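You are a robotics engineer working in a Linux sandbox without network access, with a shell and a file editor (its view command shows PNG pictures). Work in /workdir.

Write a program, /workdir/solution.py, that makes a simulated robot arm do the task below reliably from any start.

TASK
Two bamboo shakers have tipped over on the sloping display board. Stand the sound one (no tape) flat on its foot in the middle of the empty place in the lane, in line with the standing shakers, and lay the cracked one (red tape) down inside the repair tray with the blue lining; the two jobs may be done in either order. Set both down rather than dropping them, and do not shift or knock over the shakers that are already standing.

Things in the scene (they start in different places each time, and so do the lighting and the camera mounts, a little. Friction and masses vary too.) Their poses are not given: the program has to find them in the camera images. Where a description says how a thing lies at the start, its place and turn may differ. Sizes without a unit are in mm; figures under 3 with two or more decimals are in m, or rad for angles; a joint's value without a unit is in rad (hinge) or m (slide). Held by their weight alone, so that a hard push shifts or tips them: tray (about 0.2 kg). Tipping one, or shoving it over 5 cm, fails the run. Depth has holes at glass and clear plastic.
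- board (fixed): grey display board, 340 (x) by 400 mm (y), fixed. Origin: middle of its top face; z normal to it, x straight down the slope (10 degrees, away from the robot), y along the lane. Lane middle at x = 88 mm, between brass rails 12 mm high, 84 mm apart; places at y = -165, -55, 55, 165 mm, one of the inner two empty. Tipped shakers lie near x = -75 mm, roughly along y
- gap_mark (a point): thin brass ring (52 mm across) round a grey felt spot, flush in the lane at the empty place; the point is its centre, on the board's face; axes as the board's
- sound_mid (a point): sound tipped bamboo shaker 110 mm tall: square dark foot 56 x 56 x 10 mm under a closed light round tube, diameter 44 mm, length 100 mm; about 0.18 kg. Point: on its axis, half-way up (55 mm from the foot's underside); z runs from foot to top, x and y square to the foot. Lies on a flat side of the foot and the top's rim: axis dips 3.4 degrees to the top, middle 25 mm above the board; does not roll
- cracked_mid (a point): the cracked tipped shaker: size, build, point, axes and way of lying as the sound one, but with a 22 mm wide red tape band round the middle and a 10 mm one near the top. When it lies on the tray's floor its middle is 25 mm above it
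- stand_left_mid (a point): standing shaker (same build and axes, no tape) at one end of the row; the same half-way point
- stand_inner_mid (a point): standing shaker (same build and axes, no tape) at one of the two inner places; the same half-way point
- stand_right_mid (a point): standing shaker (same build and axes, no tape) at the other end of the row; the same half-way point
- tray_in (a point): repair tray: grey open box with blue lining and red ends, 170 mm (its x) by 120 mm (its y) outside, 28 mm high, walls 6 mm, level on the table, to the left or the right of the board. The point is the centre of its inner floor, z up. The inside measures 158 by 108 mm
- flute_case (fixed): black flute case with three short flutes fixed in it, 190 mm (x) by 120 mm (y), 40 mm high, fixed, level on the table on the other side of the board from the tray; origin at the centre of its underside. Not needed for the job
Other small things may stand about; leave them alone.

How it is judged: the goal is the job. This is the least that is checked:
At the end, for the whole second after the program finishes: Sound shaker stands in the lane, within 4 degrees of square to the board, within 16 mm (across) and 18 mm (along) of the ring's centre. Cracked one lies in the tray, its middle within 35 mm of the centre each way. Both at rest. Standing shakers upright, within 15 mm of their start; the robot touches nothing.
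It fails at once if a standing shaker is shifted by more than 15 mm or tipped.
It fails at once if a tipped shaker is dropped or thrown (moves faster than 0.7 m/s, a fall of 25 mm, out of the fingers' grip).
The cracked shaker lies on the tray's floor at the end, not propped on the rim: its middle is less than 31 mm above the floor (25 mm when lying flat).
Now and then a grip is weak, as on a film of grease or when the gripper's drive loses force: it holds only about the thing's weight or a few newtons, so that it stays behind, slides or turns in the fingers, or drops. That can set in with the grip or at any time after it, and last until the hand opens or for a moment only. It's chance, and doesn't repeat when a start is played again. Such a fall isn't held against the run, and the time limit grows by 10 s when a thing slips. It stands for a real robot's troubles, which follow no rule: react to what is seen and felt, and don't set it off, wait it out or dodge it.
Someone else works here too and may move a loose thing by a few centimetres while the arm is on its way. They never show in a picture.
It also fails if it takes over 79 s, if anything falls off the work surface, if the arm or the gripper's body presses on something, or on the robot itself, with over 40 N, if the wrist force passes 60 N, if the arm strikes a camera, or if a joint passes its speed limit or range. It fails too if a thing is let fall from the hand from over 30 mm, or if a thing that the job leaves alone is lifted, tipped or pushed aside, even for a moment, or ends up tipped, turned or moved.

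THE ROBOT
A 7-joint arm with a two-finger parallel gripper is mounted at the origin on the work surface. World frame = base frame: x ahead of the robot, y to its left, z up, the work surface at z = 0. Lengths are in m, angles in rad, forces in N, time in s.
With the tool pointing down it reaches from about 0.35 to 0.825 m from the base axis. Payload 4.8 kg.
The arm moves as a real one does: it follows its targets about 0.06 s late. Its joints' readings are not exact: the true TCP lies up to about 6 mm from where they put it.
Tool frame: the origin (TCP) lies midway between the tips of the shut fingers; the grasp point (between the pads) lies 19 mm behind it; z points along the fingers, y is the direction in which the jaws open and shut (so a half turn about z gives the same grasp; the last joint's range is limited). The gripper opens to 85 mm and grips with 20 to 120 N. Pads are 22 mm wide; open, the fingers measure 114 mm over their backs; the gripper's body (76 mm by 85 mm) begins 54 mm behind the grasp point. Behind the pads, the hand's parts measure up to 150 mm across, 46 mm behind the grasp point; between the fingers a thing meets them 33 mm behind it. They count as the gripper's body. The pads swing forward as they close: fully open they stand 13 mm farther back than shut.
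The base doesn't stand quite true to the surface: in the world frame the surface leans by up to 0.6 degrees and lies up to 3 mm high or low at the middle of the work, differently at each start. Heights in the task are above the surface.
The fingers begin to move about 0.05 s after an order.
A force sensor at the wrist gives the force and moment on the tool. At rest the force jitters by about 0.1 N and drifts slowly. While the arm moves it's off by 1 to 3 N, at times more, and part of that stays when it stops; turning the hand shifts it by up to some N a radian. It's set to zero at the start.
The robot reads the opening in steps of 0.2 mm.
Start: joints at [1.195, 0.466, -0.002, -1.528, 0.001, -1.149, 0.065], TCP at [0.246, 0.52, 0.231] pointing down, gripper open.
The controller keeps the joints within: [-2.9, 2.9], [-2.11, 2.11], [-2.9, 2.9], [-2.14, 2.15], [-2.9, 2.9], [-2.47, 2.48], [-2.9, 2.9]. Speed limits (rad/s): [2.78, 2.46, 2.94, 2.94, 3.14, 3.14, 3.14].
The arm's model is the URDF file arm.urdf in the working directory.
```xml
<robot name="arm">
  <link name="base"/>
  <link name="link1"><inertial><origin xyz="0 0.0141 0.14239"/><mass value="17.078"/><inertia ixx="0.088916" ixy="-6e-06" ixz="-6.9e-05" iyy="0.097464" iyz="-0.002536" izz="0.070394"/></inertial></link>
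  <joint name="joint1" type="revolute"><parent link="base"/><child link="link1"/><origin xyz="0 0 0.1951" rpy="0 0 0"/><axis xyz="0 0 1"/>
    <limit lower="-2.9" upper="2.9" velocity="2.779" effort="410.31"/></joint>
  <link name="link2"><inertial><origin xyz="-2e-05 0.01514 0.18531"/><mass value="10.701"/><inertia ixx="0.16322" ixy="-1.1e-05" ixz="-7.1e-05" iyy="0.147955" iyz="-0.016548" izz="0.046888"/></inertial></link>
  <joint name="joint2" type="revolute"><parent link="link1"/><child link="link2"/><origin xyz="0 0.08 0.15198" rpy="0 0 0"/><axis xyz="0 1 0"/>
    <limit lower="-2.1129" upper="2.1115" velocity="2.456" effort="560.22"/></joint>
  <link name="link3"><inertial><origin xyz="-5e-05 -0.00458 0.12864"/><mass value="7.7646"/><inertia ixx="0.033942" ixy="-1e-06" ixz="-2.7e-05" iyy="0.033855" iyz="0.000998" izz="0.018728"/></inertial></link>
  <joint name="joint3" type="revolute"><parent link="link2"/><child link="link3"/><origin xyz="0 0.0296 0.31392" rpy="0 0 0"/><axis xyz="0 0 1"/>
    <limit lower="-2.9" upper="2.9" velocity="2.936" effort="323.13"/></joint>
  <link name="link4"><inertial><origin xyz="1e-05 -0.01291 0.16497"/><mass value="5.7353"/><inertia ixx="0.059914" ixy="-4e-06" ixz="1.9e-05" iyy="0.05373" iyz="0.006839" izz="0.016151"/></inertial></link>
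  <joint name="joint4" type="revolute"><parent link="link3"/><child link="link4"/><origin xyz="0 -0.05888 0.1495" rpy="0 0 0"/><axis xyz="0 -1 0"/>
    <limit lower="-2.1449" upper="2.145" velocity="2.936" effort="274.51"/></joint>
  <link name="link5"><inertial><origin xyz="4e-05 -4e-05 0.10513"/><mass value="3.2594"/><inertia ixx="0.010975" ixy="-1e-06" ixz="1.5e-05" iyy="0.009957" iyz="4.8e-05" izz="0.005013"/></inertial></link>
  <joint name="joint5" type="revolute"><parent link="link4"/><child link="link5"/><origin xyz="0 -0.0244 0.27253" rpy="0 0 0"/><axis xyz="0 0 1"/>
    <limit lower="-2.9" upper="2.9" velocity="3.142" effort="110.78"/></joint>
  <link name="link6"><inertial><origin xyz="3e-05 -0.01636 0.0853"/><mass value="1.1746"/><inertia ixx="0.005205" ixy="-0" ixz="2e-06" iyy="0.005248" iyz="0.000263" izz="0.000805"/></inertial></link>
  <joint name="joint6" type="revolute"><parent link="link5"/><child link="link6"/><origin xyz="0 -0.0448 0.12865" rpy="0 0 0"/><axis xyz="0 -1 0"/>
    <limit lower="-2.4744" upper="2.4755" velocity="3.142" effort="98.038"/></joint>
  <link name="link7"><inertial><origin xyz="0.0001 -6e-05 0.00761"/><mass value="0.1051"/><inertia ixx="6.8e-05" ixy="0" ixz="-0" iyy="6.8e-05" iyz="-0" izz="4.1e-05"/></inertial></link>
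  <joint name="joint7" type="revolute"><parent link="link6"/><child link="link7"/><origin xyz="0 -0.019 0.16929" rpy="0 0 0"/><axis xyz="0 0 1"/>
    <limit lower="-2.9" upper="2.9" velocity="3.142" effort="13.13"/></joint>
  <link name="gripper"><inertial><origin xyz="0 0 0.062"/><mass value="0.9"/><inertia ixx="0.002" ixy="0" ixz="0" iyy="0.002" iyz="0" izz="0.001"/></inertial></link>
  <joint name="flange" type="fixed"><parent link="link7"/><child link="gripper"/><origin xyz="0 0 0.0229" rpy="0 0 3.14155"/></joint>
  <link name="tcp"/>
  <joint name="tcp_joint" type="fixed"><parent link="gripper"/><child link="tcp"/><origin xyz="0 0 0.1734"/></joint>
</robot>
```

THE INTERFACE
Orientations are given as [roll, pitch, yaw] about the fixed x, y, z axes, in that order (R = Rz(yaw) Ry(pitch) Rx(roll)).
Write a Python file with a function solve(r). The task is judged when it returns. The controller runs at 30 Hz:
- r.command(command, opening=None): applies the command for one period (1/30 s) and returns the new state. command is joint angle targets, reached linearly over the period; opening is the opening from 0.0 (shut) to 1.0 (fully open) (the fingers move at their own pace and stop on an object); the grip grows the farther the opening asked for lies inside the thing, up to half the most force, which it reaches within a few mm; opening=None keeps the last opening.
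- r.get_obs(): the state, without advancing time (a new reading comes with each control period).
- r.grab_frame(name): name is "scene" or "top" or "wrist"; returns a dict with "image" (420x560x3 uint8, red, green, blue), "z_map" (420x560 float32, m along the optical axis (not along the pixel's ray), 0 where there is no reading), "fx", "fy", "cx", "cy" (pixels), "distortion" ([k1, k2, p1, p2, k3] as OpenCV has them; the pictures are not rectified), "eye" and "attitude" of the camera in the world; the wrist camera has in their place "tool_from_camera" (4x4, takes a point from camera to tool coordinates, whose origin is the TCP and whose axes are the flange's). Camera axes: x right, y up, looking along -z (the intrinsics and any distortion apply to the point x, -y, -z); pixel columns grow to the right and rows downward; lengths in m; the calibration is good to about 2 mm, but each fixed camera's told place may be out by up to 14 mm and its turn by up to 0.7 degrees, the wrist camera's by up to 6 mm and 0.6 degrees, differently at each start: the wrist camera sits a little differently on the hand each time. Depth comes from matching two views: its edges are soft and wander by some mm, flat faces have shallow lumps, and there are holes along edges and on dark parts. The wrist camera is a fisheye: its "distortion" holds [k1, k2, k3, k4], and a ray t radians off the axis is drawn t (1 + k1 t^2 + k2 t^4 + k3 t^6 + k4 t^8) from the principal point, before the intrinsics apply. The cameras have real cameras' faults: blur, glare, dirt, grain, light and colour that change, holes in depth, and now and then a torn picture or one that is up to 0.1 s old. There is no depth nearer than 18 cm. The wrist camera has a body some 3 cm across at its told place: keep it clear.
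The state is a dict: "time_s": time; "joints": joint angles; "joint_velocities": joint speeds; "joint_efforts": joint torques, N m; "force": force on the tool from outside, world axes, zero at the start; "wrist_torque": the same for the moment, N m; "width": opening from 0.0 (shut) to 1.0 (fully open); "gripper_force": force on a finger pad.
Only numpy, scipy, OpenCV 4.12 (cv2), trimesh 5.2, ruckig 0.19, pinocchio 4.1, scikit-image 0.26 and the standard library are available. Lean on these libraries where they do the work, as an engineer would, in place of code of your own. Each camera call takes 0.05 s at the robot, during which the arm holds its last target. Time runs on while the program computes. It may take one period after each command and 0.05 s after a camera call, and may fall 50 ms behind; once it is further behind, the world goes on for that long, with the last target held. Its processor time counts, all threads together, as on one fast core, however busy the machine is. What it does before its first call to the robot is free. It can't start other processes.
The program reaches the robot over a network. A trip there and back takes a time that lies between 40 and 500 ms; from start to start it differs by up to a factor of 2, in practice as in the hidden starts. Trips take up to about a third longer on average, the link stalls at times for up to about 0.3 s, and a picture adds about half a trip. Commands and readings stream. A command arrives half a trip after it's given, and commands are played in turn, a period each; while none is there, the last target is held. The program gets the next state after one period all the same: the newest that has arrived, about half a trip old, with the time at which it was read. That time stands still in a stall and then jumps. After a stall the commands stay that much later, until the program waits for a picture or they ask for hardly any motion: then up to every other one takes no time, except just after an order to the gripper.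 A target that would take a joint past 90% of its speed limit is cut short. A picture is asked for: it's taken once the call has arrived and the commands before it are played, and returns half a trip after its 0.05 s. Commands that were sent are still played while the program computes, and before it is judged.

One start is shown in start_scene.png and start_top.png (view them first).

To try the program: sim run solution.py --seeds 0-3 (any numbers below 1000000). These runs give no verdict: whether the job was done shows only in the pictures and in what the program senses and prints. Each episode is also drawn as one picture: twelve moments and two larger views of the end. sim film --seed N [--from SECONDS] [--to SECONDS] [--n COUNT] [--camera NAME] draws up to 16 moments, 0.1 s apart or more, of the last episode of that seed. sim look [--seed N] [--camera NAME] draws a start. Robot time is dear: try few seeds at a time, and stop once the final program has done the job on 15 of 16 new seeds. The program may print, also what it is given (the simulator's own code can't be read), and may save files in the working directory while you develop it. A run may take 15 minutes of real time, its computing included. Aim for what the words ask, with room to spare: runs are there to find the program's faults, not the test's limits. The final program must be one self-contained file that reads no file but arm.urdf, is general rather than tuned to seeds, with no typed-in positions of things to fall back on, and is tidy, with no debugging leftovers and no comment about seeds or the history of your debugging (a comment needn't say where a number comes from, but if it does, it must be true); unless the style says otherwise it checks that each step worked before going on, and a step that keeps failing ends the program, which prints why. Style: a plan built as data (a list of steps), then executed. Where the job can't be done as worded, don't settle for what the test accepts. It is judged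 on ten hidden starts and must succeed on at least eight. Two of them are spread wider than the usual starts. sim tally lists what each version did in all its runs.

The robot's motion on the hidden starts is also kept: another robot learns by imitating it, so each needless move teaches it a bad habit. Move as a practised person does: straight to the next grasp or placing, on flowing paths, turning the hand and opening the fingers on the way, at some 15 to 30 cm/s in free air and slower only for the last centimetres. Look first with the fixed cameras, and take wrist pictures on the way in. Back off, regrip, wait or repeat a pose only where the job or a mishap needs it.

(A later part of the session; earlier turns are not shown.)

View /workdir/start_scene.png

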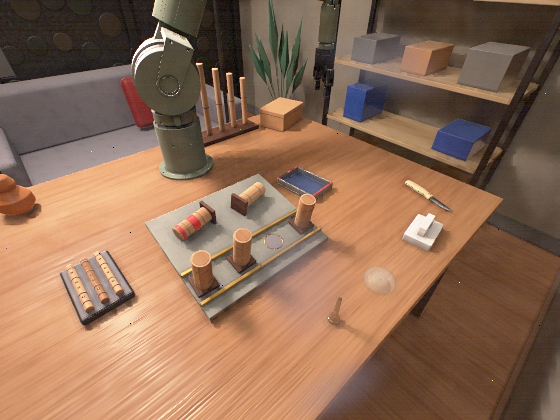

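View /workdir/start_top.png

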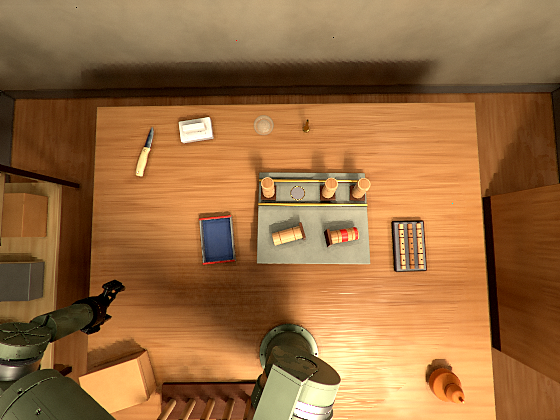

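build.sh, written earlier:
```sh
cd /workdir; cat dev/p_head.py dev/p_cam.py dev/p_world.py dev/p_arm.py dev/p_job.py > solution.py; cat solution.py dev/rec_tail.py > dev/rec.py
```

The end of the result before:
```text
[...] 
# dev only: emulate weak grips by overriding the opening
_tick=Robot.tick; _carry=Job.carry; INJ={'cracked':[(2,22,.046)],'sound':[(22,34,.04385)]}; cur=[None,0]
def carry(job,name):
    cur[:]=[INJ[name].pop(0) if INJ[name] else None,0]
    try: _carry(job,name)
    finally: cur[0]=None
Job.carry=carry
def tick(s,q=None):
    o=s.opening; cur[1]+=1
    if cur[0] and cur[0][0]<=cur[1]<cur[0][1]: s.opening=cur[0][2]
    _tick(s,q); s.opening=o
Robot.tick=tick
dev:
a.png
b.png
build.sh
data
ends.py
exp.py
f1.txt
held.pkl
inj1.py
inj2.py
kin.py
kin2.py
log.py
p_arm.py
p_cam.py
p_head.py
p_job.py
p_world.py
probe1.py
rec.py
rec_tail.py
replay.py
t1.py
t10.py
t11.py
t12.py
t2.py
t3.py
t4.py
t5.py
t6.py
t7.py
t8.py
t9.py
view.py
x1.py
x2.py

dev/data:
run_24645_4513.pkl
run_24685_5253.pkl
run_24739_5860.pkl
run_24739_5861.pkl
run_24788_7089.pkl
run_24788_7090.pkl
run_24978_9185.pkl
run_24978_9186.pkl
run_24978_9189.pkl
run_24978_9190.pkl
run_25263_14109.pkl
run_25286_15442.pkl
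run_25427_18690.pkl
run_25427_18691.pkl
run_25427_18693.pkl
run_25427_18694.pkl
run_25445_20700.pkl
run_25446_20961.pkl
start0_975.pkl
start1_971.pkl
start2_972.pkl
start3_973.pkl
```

```bash
cd /workdir && sed -n 345,620p solution.py
```

```bash
cd /workdir && sed -n 620,870p solution.py
```

```bash
cd /workdir && sim film --seed 103 --from 18 --to 27 --n 12; cat dev/rec_tail.py dev/build.sh dev/t10.py
```

```text
        self.views["scene"] = register_board(side, self.views["top"], self.standing)
        self.board = between(self.views["top"], self.views["scene"], 0.5)
        rise = inward(level, self.views["top"][:3, 3])[2]
        self.table = pose(rotvec=-SLOPE * Y) @ pose(-rise * Z)
        top.into(self.views["top"])
        self.side_eye = side.into(self.views["scene"]).pose[:3, 3]
        self.shakers, self.clutter, self.tray = {}, None, None
        self.tray = self.fit_tray(top, self.blue_patch([top, side]))
        self.find_tipped([top, side])
        loose = top.points[inward(self.table, top.points)[:, 2] > 0.018]
        loose = loose[self.clearance(loose) > 0.018]
        loose = loose[(inward(self.table, loose)[:, 2] < 0.19) & (np.abs(loose[:, :2]) > BOARD_HALF).any(1)]
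        if len(loose):
            self.clutter = cKDTree(loose[cKDTree(loose).query(loose, [6])[0][:, 0] < 0.01])

    def clearance(self, points, without=()):
        """Distance from each point to the nearest thing, leaving out the named shakers."""
        x, y, z = points.T
        distances = [inward(self.table, points)[:, 2],
                     corner_distance(np.abs(x) - BOARD_HALF[0], np.abs(y) - BOARD_HALF[1], z),
                     corner_distance(np.abs(np.abs(x - LANE_X) - RAIL_OFFSET) - 0.004,
                                     np.abs(y) - BOARD_HALF[1], z - RAIL_HEIGHT)]
        places = self.standing[np.abs(y[:, None] - self.standing[:, 1]).argmin(1)]
        distances.append(shaker_distance(np.c_[points[:, :2] - places, z - HALF_LENGTH]) - ROW_MARGIN)
        distances += [shaker_distance(inward(T, points)) for name, T in self.shakers.items() if name not in without]
        if self.tray is not None:
            inside = inward(self.tray, points)
            rim = rim_offset(inside)
            distances.append(corner_distance(np.abs(rim) - TRAY_WALL / 2, inside[:, 2] + TRAY_WALL - TRAY_HEIGHT))
            distances.append(corner_distance(rim, inside[:, 2]))
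        if self.clutter is not None:
            distances.append(self.clutter.query(points, distance_upper_bound=0.02)[0] - 0.003)
        return np.minimum.reduce(distances)

    def support(self, point):
        """The frame of the surface below a point."""
        if np.all(np.abs(point[:2]) < BOARD_HALF):
            return np.eye(4)
        return self.tray if rim_offset(inward(self.tray, point)) < 0 else self.table

    def blue_patch(self, pictures):
        """A first guess at the tray's pose, from its lining."""
        points = np.vstack([picture.points for picture in pictures])
        red, green, blue = np.vstack([picture.colours for picture in pictures]).T
        lining = (blue - red > 0.05 * blue + 4) & (blue > green) & (np.abs(points[:, 1]) > BOARD_HALF[1])
        points = inward(self.table, points[lining])
        points = points[np.abs(points[:, 2] - TRAY_WALL) < 0.014]
        for patch in clusters(points, 0.005, 200):
            centre, sides, yaw = outline(points[patch])
            if 0.1 < sides.max() < 0.21:
                return self.table @ flat(*centre, yaw + (sides[1] > sides[0]) * np.pi / 2) @ pose(TRAY_WALL * Z)
        raise Mishap("the tray's blue lining is not in the picture")

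    def fit_tray(self, picture, guess):
        """The tray's pose from its rim, which may lie some centimetres from the guess."""
        points = inward(guess, picture.points)
        near = np.all(np.abs(points[:, :2]) < TRAY_HALF + 0.07, axis=1) & (np.abs(points[:, 2]) < 0.05)
        near[near] = np.abs(picture.points[near, 1]) > BOARD_HALF[1] + 0.008
        points = points[near]
        table = fit_plane(points[rim_offset(points) > 0.01], (0.008, 0.005)) @ pose(TRAY_WALL * Z)
        if table[2, 2] < np.cos(0.06):
            raise Mishap("the table round the tray does not match the picture")
        points, guess = inward(table, points), guess @ table
        rim = thinned(points[(points[:, 2] > 0.007) & (points[:, 2] < 0.028)], 400)
        if len(rim) < 40:
            raise Mishap("the tray's rim is not in the picture")
        shifts = np.array(list(itertools.product(np.linspace(-0.056, 0.056, 15), repeat=2)))
        votes = []
        for yaw in (0, -0.15, 0.15, -0.3, 0.3):
            turned = inward(flat(0, 0, yaw), thinned(rim, 100))[:, :2]
            score = np.exp(-(rim_offset(turned - shifts[:, None]) / 0.007) ** 2).mean(1)
            score -= 0.1 * abs(yaw) + np.linalg.norm(shifts, axis=1)
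            votes.append((score.max(), flat(0, 0, yaw) @ flat(*shifts[score.argmax()], 0)))
        start = max(votes, key=lambda vote: vote[0])[1]
        rim = inward(start, rim)
        fit = robust_fit(lambda p: np.r_[rim_offset(inward(flat(*p), rim)), 0.1 * p[:2]], np.zeros(3))
        on_rim = np.sum(np.abs(fit.fun) < 0.008)
        if on_rim < max(30, 2 * np.sum(fit.fun > 0.008)):
            raise Mishap("the tray's rim does not match the picture")
        return guess @ start @ flat(*fit.x)

    def find_tipped(self, pictures):
        """Find both tipped shakers on the board and tell them apart by the tape."""
        points = np.vstack([picture.points for picture in pictures])
        points = points[np.all(np.abs(points[:, :2]) < BOARD_HALF + 0.01, axis=1)]
        points = points[(points[:, 0] < LANE_X - RAIL_OFFSET) & (points[:, 2] > 0.02) & (points[:, 2] < 0.08)]
        parts = [points[part] for part in clusters(points, 0.004, 150)[:2]]
        if len(parts) == 1:
            low = parts[0][:, 1] < np.percentile(parts[0][:, 1], (2, 98)).mean()
            parts = [parts[0][low], parts[0][~low]]
        found = [self.fit_shaker(part, pictures) for part in parts]
        if len(found) < 2 or any(T is None for T in found):
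            raise Mishap("the two tipped shakers are not both in the picture")
        found.sort(key=lambda T: sum(redness(picture, T) for picture in pictures))
        self.shakers = dict(zip(("sound", "cracked"), found))

    def find_shaker(self, name, pictures, hand, within):
        """Find a shaker anew, within a distance of its last place. `hand` is the hand's skin."""
        last = self.shakers[name][:3, 3]
        points = np.vstack([picture.points for picture in pictures])
        height = inward(self.table, points)[:, 2]
        points = points[(np.linalg.norm((points - last)[:, :2], axis=1) < within) & (height > 0.015) & (height < 0.22)]
        points = points[self.clearance(points, without=[name]) > 0.011]
        points = points[np.isinf(cKDTree(hand).query(points, distance_upper_bound=0.018)[0])]
        fits = (self.fit_shaker(points[part], pictures, self.shakers[name]) for part in clusters(points, 0.005, 70)[:4])
        found = next((T for T in fits if T is not None), None)
        if found is None:
            raise Mishap(f"the {name} shaker is not in the picture")
        self.shakers[name] = found

    def fit_shaker(self, points, pictures, last=None):
        """The pose of the shaker that the points lie on, or None if they lie on something else.

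        Each way of resting is tried, with a handicap for the less likely ones. A shaker that has been
        seen before may also be where it was, partly hidden, or be propped on something.
        """
        ground = self.support(np.median(points, axis=0))
        points = inward(ground, thinned(points, 350))
        centre, height = np.median(points[:, :2], axis=0), np.percentile(points[:, 2], 90)
        if not 0.033 < height < 0.14:
            return None
        axis = np.linalg.eigh(np.cov(points[:, :2].T))[1][:, 1]
        if height > 0.092:
            starts = [(0, flat(*centre, 0) @ STANDING), (1, flat(*centre, 0) @ UPSIDE_DOWN)]
        else:
            starts = [(0, flat(*centre, np.arctan2(axis[1], axis[0]) + half) @ LYING) for half in (0, np.pi)]
        if last is not None and abs(outward(inverse(ground) @ last, SHAKER_SKIN)[:, 2].min()) < 0.002:
            starts.append((-0.15, inverse(ground) @ last))
        fits = []
        for handicap, start in starts:
            def resting(p):
                return flat(*(centre + p[:2]), p[2]) @ flat(*-centre, 0) @ start

            def leaning(p):
                return T @ pose(p[:3], (p[3], p[4], 0))

            fit = robust_fit(lambda p: np.r_[shaker_distance(inward(resting(p), points)), p * (0.1, 0.1, 0.002)],
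                             np.zeros(3))
            T = resting(fit.x)
            if last is not None and np.mean(np.abs(fit.fun) > 0.005) > 0.2:
                free = robust_fit(lambda p: shaker_distance(inward(leaning(p), points)), np.zeros(5))
                if free.cost < 0.6 * fit.cost and abs(free.x[4]) + abs(free.x[0]) / HALF_LENGTH > 0.1:
                    fit, T, handicap = free, leaning(free.x), max(handicap, 0) + 0.3
            darkness = np.mean([foot_darkness(picture, ground @ T) for picture in pictures])
            fits.append((np.log(fit.cost) + handicap - darkness, fit, T))
        _, fit, T = min(fits, key=lambda entry: entry[0])
        if np.median(np.abs(fit.fun)) > 0.0045 or np.ptp(inward(T, points), axis=0).max() < 0.04:
            return None
        if abs(T[2, 2]) > 0.9:
            T = max((T @ pose(rotvec=a * Z) for a in np.radians(np.arange(0, 90, 6))),
                    key=lambda turned: sum(corner_darkness(picture, ground @ turned) for picture in pictures))
        return ground @ T


def facing(picture, T, heights, radius):
    """Colours of a shaker on the side that faces the camera, at the given places on its axis."""
    eye = inward(T, picture.pose[:3, 3])
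    angles = np.arctan2(eye[1], eye[0]) + np.linspace(-0.6, 0.6, 5)
    points = np.array([(radius * np.cos(a), radius * np.sin(a), h) for h in heights for a in angles])
    return picture.colour_at(outward(T, points))


def redness(picture, T):
    """How much redder the shaker's middle is than the tube beside it."""
    band, tube = (facing(picture, T, heights, RADIUS) + 10 for heights in ((-0.005, 0, 0.005), (-0.03, -0.022, 0.022)))
    return np.median(np.log(band[:, 0] / band[:, 1])) - np.median(np.log(tube[:, 0] / tube[:, 1]))


def foot_darkness(picture, T):
    """How much darker the shaker's foot end is than its top end."""
    end = np.array([0.046, 0.050, 0.054])
    foot, top = (facing(picture, T, heights, RADIUS + 0.003)[:, 0] + 10 for heights in (-end, end))
    return np.clip(np.log(np.percentile(top, 40) / np.percentile(foot, 40)), -0.6, 0.6)


def corner_darkness(picture, T):
    """How dark the picture is where the corners of the foot should be."""
    corners = [(a * r, b * r, FOOT_HEIGHT - HALF_LENGTH) for a in (-1, 1) for b in (-1, 1) for r in (0.022, 0.025)]
    return -np.log(picture.colour_at(outward(T, np.array(corners))) + 10).mean()


def fit_held(points, picture, tool, expected):
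    """The held shaker's pose in the tool frame. Between the pads it can only slide and pivot."""
    points = inward(tool, points)
    x, y, z = points.T
    on_fingers = (np.abs(y) > 0.012) & (np.abs(x) < 0.02) & (z < 0.008)
    points = thinned(points[(np.abs(y) < 0.04) & (z > -0.045) & (np.hypot(x, z + 0.015) < 0.12) & ~on_fingers], 300)
    if len(points) < 40:
        raise Mishap("the held shaker is not in the picture")

    def refine(start):
        def moved(p):
            return shifted(pose(rotvec=p[3] * Y) @ shifted(start, -start[:3, 3]), start[:3, 3] + p[:3])
        fit = robust_fit(lambda p: np.r_[shaker_distance(inward(moved(p), points)), 0.2 * p[:3]], np.zeros(4))
        return np.log(fit.cost) - foot_darkness(picture, tool @ moved(fit.x)), np.median(np.abs(fit.fun)), moved(fit.x)

    fits = [refine(expected)]
    if fits[0][1] > 0.002 or angle(expected, fits[0][2]) > 0.1:
        centre = np.median(points, axis=0) * (1, 0, 1)
        ax, az = np.linalg.eigh(np.cov(points[:, ::2].T))[1][:, 1]
        pivot = np.arctan2(ax, az) - np.arctan2(expected[0, 2], expected[2, 2])
        fits += [refine(pose(centre, (pivot + half) * Y) @ shifted(expected, -expected[:3, 3])) for half in (0, np.pi)]
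    _, misfit, held = min(fits, key=lambda entry: entry[0])
    if misfit > 0.005:
        raise Mishap("the held shaker does not match the picture")
    return held


# ---------------------------------------------------------------------------------- the arm

class Kinematics:
    def __init__(self):
        self.model = pin.buildModelFromUrdf("arm.urdf")
        self.data, self.tcp = self.model.createData(), self.model.getFrameId("tcp")
        self.limit = np.minimum(self.model.upperPositionLimit, -self.model.lowerPositionLimit) - 0.04

    def forward(self, q):
        pin.framesForwardKinematics(self.model, self.data, q)
        return self.data.oMf[self.tcp].homogeneous

    def reach(self, goal, q):
        """Joints near q for a tool pose, or None. The spare joint eases off the limits."""
        weights = np.array([1000, 1000, 1000, 300, 300, 300])
        for count in range(12):
            now = self.forward(q)
            error = weights * np.r_[goal[:3, 3] - now[:3, 3], turn(now, goal)]
            if count and np.abs(error).max() < 0.2:
                return q if np.all(np.abs(q) < self.limit) else None
            jacobian = pin.computeFrameJacobian(self.model, self.data, q, self.tcp, pin.LOCAL_WORLD_ALIGNED)
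            jacobian = weights[:, None] * jacobian
            beyond = q - np.clip(q, 0.12 - self.limit, self.limit - 0.12)
            stiffness = 60.0 * (beyond != 0)
            pull = stiffness * beyond
            stiffness[2] += 0.5
            pull[2] += 0.5 * q[2]
            step = np.linalg.solve(jacobian.T @ jacobian + np.diag(stiffness + 2.0),
                                   jacobian.T @ error - (pull if count < 3 else 0))
            q = q + step * min(1, 0.3 / np.abs(step).max())
        return None

    def line(self, q, goal, stride=0.02):
        """Joints along the straight way from q to a tool pose, or None."""
        start = self.forward(q)
        count = int(max(distance(start, goal), 0.2 * angle(start, goal)) / stride) + 1
        path = []
        for k in range(1, count + 1):
            q = self.reach(between(start, goal, k / count), q)
            if q is None:
                return None
            path.append(q)
        return path

    def trajectory(self, q, legs):
        """Joint targets, one a period, through legs of (tool pose, speed) with the corners rounded."""
        knots, times = [q], [0.0]
        for goal, speed in legs:
            start, path = self.forward(knots[-1]), self.line(knots[-1], goal)
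            if path is None:
                return None
            duration = max(distance(start, goal) / speed, angle(start, goal) / TURN_RATE)
            for q in path:
                times.append(times[-1] + max(duration / len(path), np.abs(q - knots[-1]).max() / JOINT_RATE, 1e-4))
                knots.append(q)
        ticks = np.arange(1 - BLEND_PERIODS, np.ceil(times[-1] / PERIOD) + BLEND_PERIODS) * PERIOD
        window = hann(BLEND_PERIODS + 2)[1:-1]
        return np.stack([np.convolve(np.interp(ticks, times, joint), window / window.sum(), "valid")
                         for joint in np.array(knots).T], 1)[1:]


def hand_skin(opening):
    """Points on the hand, its camera and the wrist, in the tool frame."""
    half, tip = opening / 2, -0.013 * (opening / FULL_OPENING) ** 2.5
    finger = np.vstack([box_skin((-0.011, half, tip - 0.018), (0.011, half + 0.009, tip)),
                        box_skin((-0.012, half, -0.055), (0.012, half + 0.0145, tip - 0.018), 0.02),
                        box_skin((-0.018, 0.01, -0.10), (0.018, 0.055 + half / 2.1, -0.06), 0.022)])
    return np.vstack([finger, finger * (1, -1, 1),
```

```text
    return np.vstack([finger, finger * (1, -1, 1),
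                      box_skin((-0.038, -0.0425, -0.17), (0.038, 0.0425, -0.073), 0.022),
                      box_skin((0.061, -0.009, -0.161), (0.097, 0.027, -0.125), 0.018),
                      tube_skin(0.055, np.linspace(-0.19, -0.34, 6))])


class Robot:
    """The streaming link to the arm, the gripper and the cameras."""

    def __init__(self, link):
        self.kinematics = Kinematics()
        self.link = link
        self.state = link.get_obs()
        self.q = np.array(self.state["joints"])
        self.opening = FULL_OPENING

    @property
    def width(self):
        return self.state["width"] * FULL_OPENING

    def tick(self, q=None):
        self.q = self.q if q is None else q
        self.state = self.link.command(self.q, self.opening / FULL_OPENING)

    def wait(self, done, seconds):
        """Hold still until done() or until the robot's own clock has run that long."""
        end = self.state["time_s"] + seconds
        while not done() and self.state["time_s"] < end:
            self.tick()
        return done()

    def follow(self, trajectory, watch=None):
        """Play a trajectory. If watch raises a Mishap, brake along the path and pass it on."""
        for k, q in enumerate(trajectory):
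            self.tick(q)
            try:
                if watch:
                    watch()
            except Mishap:
                for place in k + np.cumsum(np.linspace(0.85, 0, 7)):
                    self.tick(np.array([np.interp(place, range(len(trajectory)), joint) for joint in trajectory.T]))
                raise

    def feel(self, trajectory, threshold):
        """Play a trajectory until the hand meets something; return the target it had reached, or None.

        threshold(sent, reached) is the rise in upward force that counts as meeting something.
        The targets never run far ahead of the last reading, so that a late reading does no harm.
        """
        places = np.array([self.kinematics.forward(q)[:3, 3] for q in trajectory])
        forces, sent, last = [], 0, len(trajectory) - 1
        for _ in range(last + 60):
            at = self.kinematics.forward(np.array(self.state["joints"]))[:3, 3]
            reached = np.linalg.norm(places[:sent + 1] - at, axis=1).argmin()
            forces.append(self.state["force"][2])
            rise, limit = np.array(forces[-2:]) - np.median(forces[-16:-4] or forces), threshold(sent, reached)
            if rise.min() > limit or rise[-1] > limit + 3:
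                return reached
            if sent == last and np.linalg.norm(places[last] - at) < 0.008:
                break
            if sent < last and sent - reached < 16:
                sent += 1
            self.tick(trajectory[sent])
        return None

    def frame(self, name):
        frame = self.link.grab_frame(name)
        self.state = self.link.get_obs()
        return frame


# ---------------------------------------------------------------------------------- the job

GOALS = {"cracked": "tray", "sound": "lane"}
Grasp = namedtuple("Grasp", "key cost tool opening")
Step = namedtuple("Step", "action shaker")

# Grasps as (lean over the top in degrees, place on the axis, cost), best group first. A square grasp
# carries a shaker lying down; a leaning one keeps the hand off the board whether it lies or stands.
PLAIN_GRASPS = ((0, -0.003, 0), (52, 0.031, 0.5))
OTHER_GRASPS = ((48, 0.031, 1), (56, 0.031, 1), (0, 0.022, 1), (0, -0.022, 1), (25, 0.005, 1.5), (-25, 0, 1.5))
GRASP_GROUPS = (dict(shapes=PLAIN_GRASPS, rolls=(0,), openings=(FULL_OPENING,)),
                dict(shapes=PLAIN_GRASPS + OTHER_GRASPS, rolls=(0,), openings=(FULL_OPENING, RELEASE)),
                dict(shapes=PLAIN_GRASPS + OTHER_GRASPS, rolls=(-15, 15), openings=(RELEASE,)))


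def grasps(shapes, rolls, openings):
    """Each grasp holds the tool's pose in the shaker's frame."""
    for key in itertools.product(shapes, rolls, openings, range(4), (1, -1)):
        (degrees, height, cost), roll, opening, side, camera = key
        along = -np.cos(np.radians(degrees)) * X - np.sin(np.radians(degrees)) * Z
        depth = 0.009 if roll else 0.011 if degrees > 45 else 0.013
        tool = pose_from_axes(height * Z + depth * along, along, camera * Z)
        tool = QUARTER_TURNS[side] @ flat(0, 0, np.radians(roll)) @ tool
        camera_near_row = degrees > 45 and camera < 0
        yield Grasp(key, cost + 2 * camera_near_row + 1.5 * (opening < FULL_OPENING), tool, opening)


class Job:
    """The state of the work, and the steps that a plan is made of. Poses are in the board's frame."""

    def __init__(self, link):
        self.grasp_groups = [list(grasps(**group)) for group in GRASP_GROUPS]
        self.skins = {opening: hand_skin(opening) for opening in (FULL_OPENING, RELEASE, 2 * RADIUS)}
        self.robot = Robot(link)
        self.kinematics = self.robot.kinematics
        self.scene = self.mount = self.grasp = self.goal = self.target = self.ready = None
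        self.held, self.in_hand, self.fallen = None, None, False
        self.lost, self.bad_grasps, self.order = set(), set(), list(GOALS)

    # ------------------------------------------------------------------ looking

    def tool(self, q=None):
        return inverse(self.scene.board) @ self.kinematics.forward(self.robot.q if q is None else q)

    def hand(self):
        return outward(self.tool(), self.skins[min(self.skins, key=lambda opening: abs(opening - self.robot.width))])

    def fixed_picture(self, name):
        frame = self.robot.frame(name)
        camera = pose(frame["eye"], Rotation.from_euler("xyz", frame["attitude"]).as_rotvec())
        picture = Picture(name, frame, camera)
        return picture.into(self.scene.views[name]) if self.scene else picture

    def wrist_picture(self, register=True):
        """A wrist picture, which also brings the board's pose up to date if it shows enough of it."""
        frame = self.robot.frame("wrist")
        picture = Picture("wrist", frame, self.kinematics.forward(np.array(self.robot.state["joints"])) @ self.mount)
        if register:
            with suppress(Mishap):
                self.scene.board = register_board(picture, self.scene.board, self.scene.standing)
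        return picture.into(self.scene.board)

    @staticmethod
    def twice(look):
        """Look again if a picture was bad."""
        try:
            return look()
        except Mishap:
            return look()

    def in_place(self, name):
        """Whether the shaker, as last seen or set down, is well within its goal."""
        if name == self.held or name in self.lost:
            return False
        if GOALS[name] == "lane":
            T = inverse(flat(*self.scene.gap, 0) @ STANDING) @ self.scene.shakers[name]
            return T[2, 2] > np.cos(0.07) and np.all(np.abs(T[:3, 3]) < (0.011, 0.012, 0.005))
        T = inverse(self.scene.tray) @ self.scene.shakers[name]
        return abs(T[2, 2]) < 0.2 and np.all(np.abs(T[:3, 3]) < 0.03)

    # ------------------------------------------------------------------ planning

    def up(self, T):
        return self.scene.support(T[:3, 3])[:3, 2]

    def rests(self, name, goal):
        """The poses in which a shaker may be set down: at its goal, or on the board for a fresh grip."""
        if goal == "lane":
            return [flat(*self.scene.gap, 0) @ STANDING]
        if goal == "tray":
            return [self.scene.tray @ flat(0, 0, yaw) @ LYING for yaw in (0, np.pi)]
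        spots = [flat(TIPPED_X, y, yaw) @ LYING for y in (-0.1, 0, 0.1) for yaw in (1.25, 1.9, -1.25, -1.9)]
        ends = self.rests(name, GOALS[name])
        return [spot for spot in spots
                if self.scene.clearance(outward(spot, SHAKER_SKIN) + 0.03 * Z, [name]).min() > 0.02
                and self.way_to_goal(name, spot, GOALS[name], self.grasp_groups[0], ends)]

    def room(self, name, tool, opening):
        return self.scene.clearance(outward(tool, self.skins[opening]), without=[name]).min()

    def chain(self, q, tools):
        """The joints after the tool poses, or None if the arm is at full stretch or near the side camera."""
        for tool in tools:
            path = self.kinematics.line(q, self.scene.board @ tool, stride=0.08)
            wrist = outward(tool, -0.365 * Z)
            if path is None or path[-1][3] > -0.5 or np.linalg.norm(wrist - self.scene.side_eye) < 0.25:
                return None
            q = path[-1]
        return q

    def hover(self, pick):
        """The pose on the way in from which the wrist camera has depth on the whole shaker."""
        up = self.up(pick)
        lean = np.cross(up, pick[:3, 2])
        hover = pose(rotvec=0.45 * lean) @ pick
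        hover[:3, 3] = pick[:3, 3] + (0.075 + 0.04 * np.linalg.norm(lean)) * up - 0.02 * hover[:3, 2]
        return hover

    def way_down(self, name, q, goal, target, tool_in_shaker):
        """The pose on the way to a target in which the hold is checked, or None if the target won't do.

        It lies short of the lane, where a shaker that has slipped cannot touch the row, and short of
        the tray, so that the wrist camera sees the tray past the shaker.
        """
        place, up = target @ tool_in_shaker, self.up(target)
        if place[:3, 2] @ up > -0.4 or self.room(name, place, RELEASE) < 0.003:
            return None
        short = -0.05 * np.sign(target[1, 3]) * Y
        offsets = {"lane": [0.032 * Z - 0.085 * X, 0.04 * Z],
                   "tray": [0.085 * up + short, 0.11 * up + short, 0.09 * up],
                   "board": [0.05 * Z]}
        for offset in offsets[goal]:
            ready = shifted(place, offset)
            if (self.scene.clearance(outward(target, SHAKER_SKIN) + offset, [name]).min() > 0.015
                    and self.room(name, ready, 2 * RADIUS) > 0.012
                    and self.chain(q, [ready, place, shifted(place, 0.05 * up)]) is not None):
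                return ready
        return None

    def way_to_goal(self, name, shaker, goal, group, rests):
        """The grasp, the target and the pose before it that take the least turning, or None."""
        now, up = self.tool(), self.up(shaker)
        targets = [rest @ roll for rest in rests for roll in QUARTER_TURNS]
        efforts = [0.3 * angle(shaker, T) + distance(shaker, T) for T in targets]
        options = []
        for grasp in group:
            pick = shaker @ grasp.tool
            if pick[:3, 2] @ up < -0.4 and (name, grasp.key) not in self.bad_grasps:
                cost = grasp.cost + 0.3 * angle(now, pick)
                for target, effort in zip(targets, efforts):
                    place = target @ grasp.tool
                    if place[2, 2] < -0.3:
                        camera_outward = place[0, 0] * (goal == "tray")
                        options.append((cost + effort - 0.2 * camera_outward, grasp, target))
        lifted = {}
        for _, grasp, target in sorted(options, key=lambda option: option[0]):
            if grasp.key not in lifted:
                pick = shaker @ grasp.tool
                way = [self.hover(pick), pick, shifted(pick, 0.06 * up)]
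                free = all(self.room(name, T, grasp.opening) > 0.003 for T in (pick, way[0], shifted(pick, 0.03 * up)))
                lifted[grasp.key] = self.chain(self.robot.q, way) if free else None
            if lifted[grasp.key] is not None:
                ready = self.way_down(name, lifted[grasp.key], goal, target, grasp.tool)
                if ready is not None:
                    return grasp, target, ready
        return None

    def choose_grasp(self, name, first=()):
        """Choose a grasp that leads to the shaker's goal, or else to a better pose on the board."""
        for goal in (GOALS[name], "board"):
            rests = self.rests(name, goal)
            for group in (first, *self.grasp_groups):
                way = self.way_to_goal(name, self.scene.shakers[name], goal, group, rests)
                if way:
                    self.goal, (self.grasp, self.target, self.ready) = goal, way
                    return
        self.order.sort(key=lambda other: other == name)
        raise Mishap(f"the hand cannot get at the {name} shaker")

    def choose_target(self, name):
```

```text
picture: /workdir/pics/part_2_103.png


import pickle, os, time, traceback
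_solve = solve
class Rec:
    def __init__(s, r): s.r=r; s.log=[]; s.t=None
    def _c(s):
        return time.process_time()-s.t if s.t else 0
    def command(s,q,o=None):
        c=s._c(); st=s.r.command(q,o); s.log.append(('cmd',np.array(q),o,st,c)); s.t=time.process_time(); return st
    def get_obs(s):
        st=s.r.get_obs(); s.log.append(('obs',st)); return st
    def grab_frame(s,n):
        c=s._c(); f=s.r.grab_frame(n); s.log.append(('frame',n,f,c)); s.t=time.process_time(); return f
def solve(r):
    rec=Rec(r)
    n='dev/data/run_%d_%d.pkl'%(time.time()%100000,os.getpid())
    print('log',n)
    class L(list):
        f=open(n,'wb',buffering=0)
        def append(s,e): s.f.write(pickle.dumps(e))
    rec.log=L()
    try: _solve(rec)
    except Exception: print(traceback.format_exc())
cd /workdir; cat dev/p_head.py dev/p_cam.py dev/p_world.py dev/p_arm.py dev/p_job.py > solution.py; cat solution.py dev/rec_tail.py > dev/rec.py
import sys; sys.path.insert(0,'dev')
from replay import *
import time
from t9 import cases
C=list(cases()); ims=[]
for k,name,p,tool,exp,P in C:
    if name!=sys.argv[1]: continue
    t=time.process_time(); h=fit_held(P,p,tool,exp); t=time.process_time()-t
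    print(k,name,(tool[:3,:3]@(h-exp)[:3,3])*1e3,np.degrees(turn(exp,h))[1].round(1),'%.0f ms'%(t*1e3))
    c=p.pixels((tool@exp)[None,:3,3])[0].astype(int); z=4
    im=cv2.resize(p.image[c[1]-36:c[1]+36,c[0]-36:c[0]+36,::-1],None,fx=z,fy=z,interpolation=cv2.INTER_CUBIC); im2=im.copy()
    sk=np.vstack([tube_skin(RADIUS,[.055],24),box_skin((-.028,-.028,-.055),(.028,.028,-.045),.014)])
    for T,col in ((exp,(0,255,0)),(h,(255,0,255))):
        for u in (p.pixels(outward(tool@T,sk))-c+36.5)*z: cv2.circle(im,(int(u[0]),int(u[1])),1,col,-1)
    d=shaker_distance(inward(tool@h,P)); col=cv2.applyColorMap(np.clip(d/.016*255+128,0,255).astype(np.uint8)[:,None],cv2.COLORMAP_TURBO)[:,0]
    for u,cc,dd in zip((p.pixels(P)-c+36.5)*z,col,d):
        if dd<.03: cv2.circle(im2,(int(u[0]),int(u[1])),1,tuple(map(int,cc)),-1)
    ims.append(np.vstack([im,im2]))
ims=ims[-12:]+[0*ims[0]]*12
cv2.imwrite('dev/a.png',np.vstack([np.hstack(ims[:6]),np.hstack(ims[6:12])]))
```

View /workdir/pics/part_2_103.png

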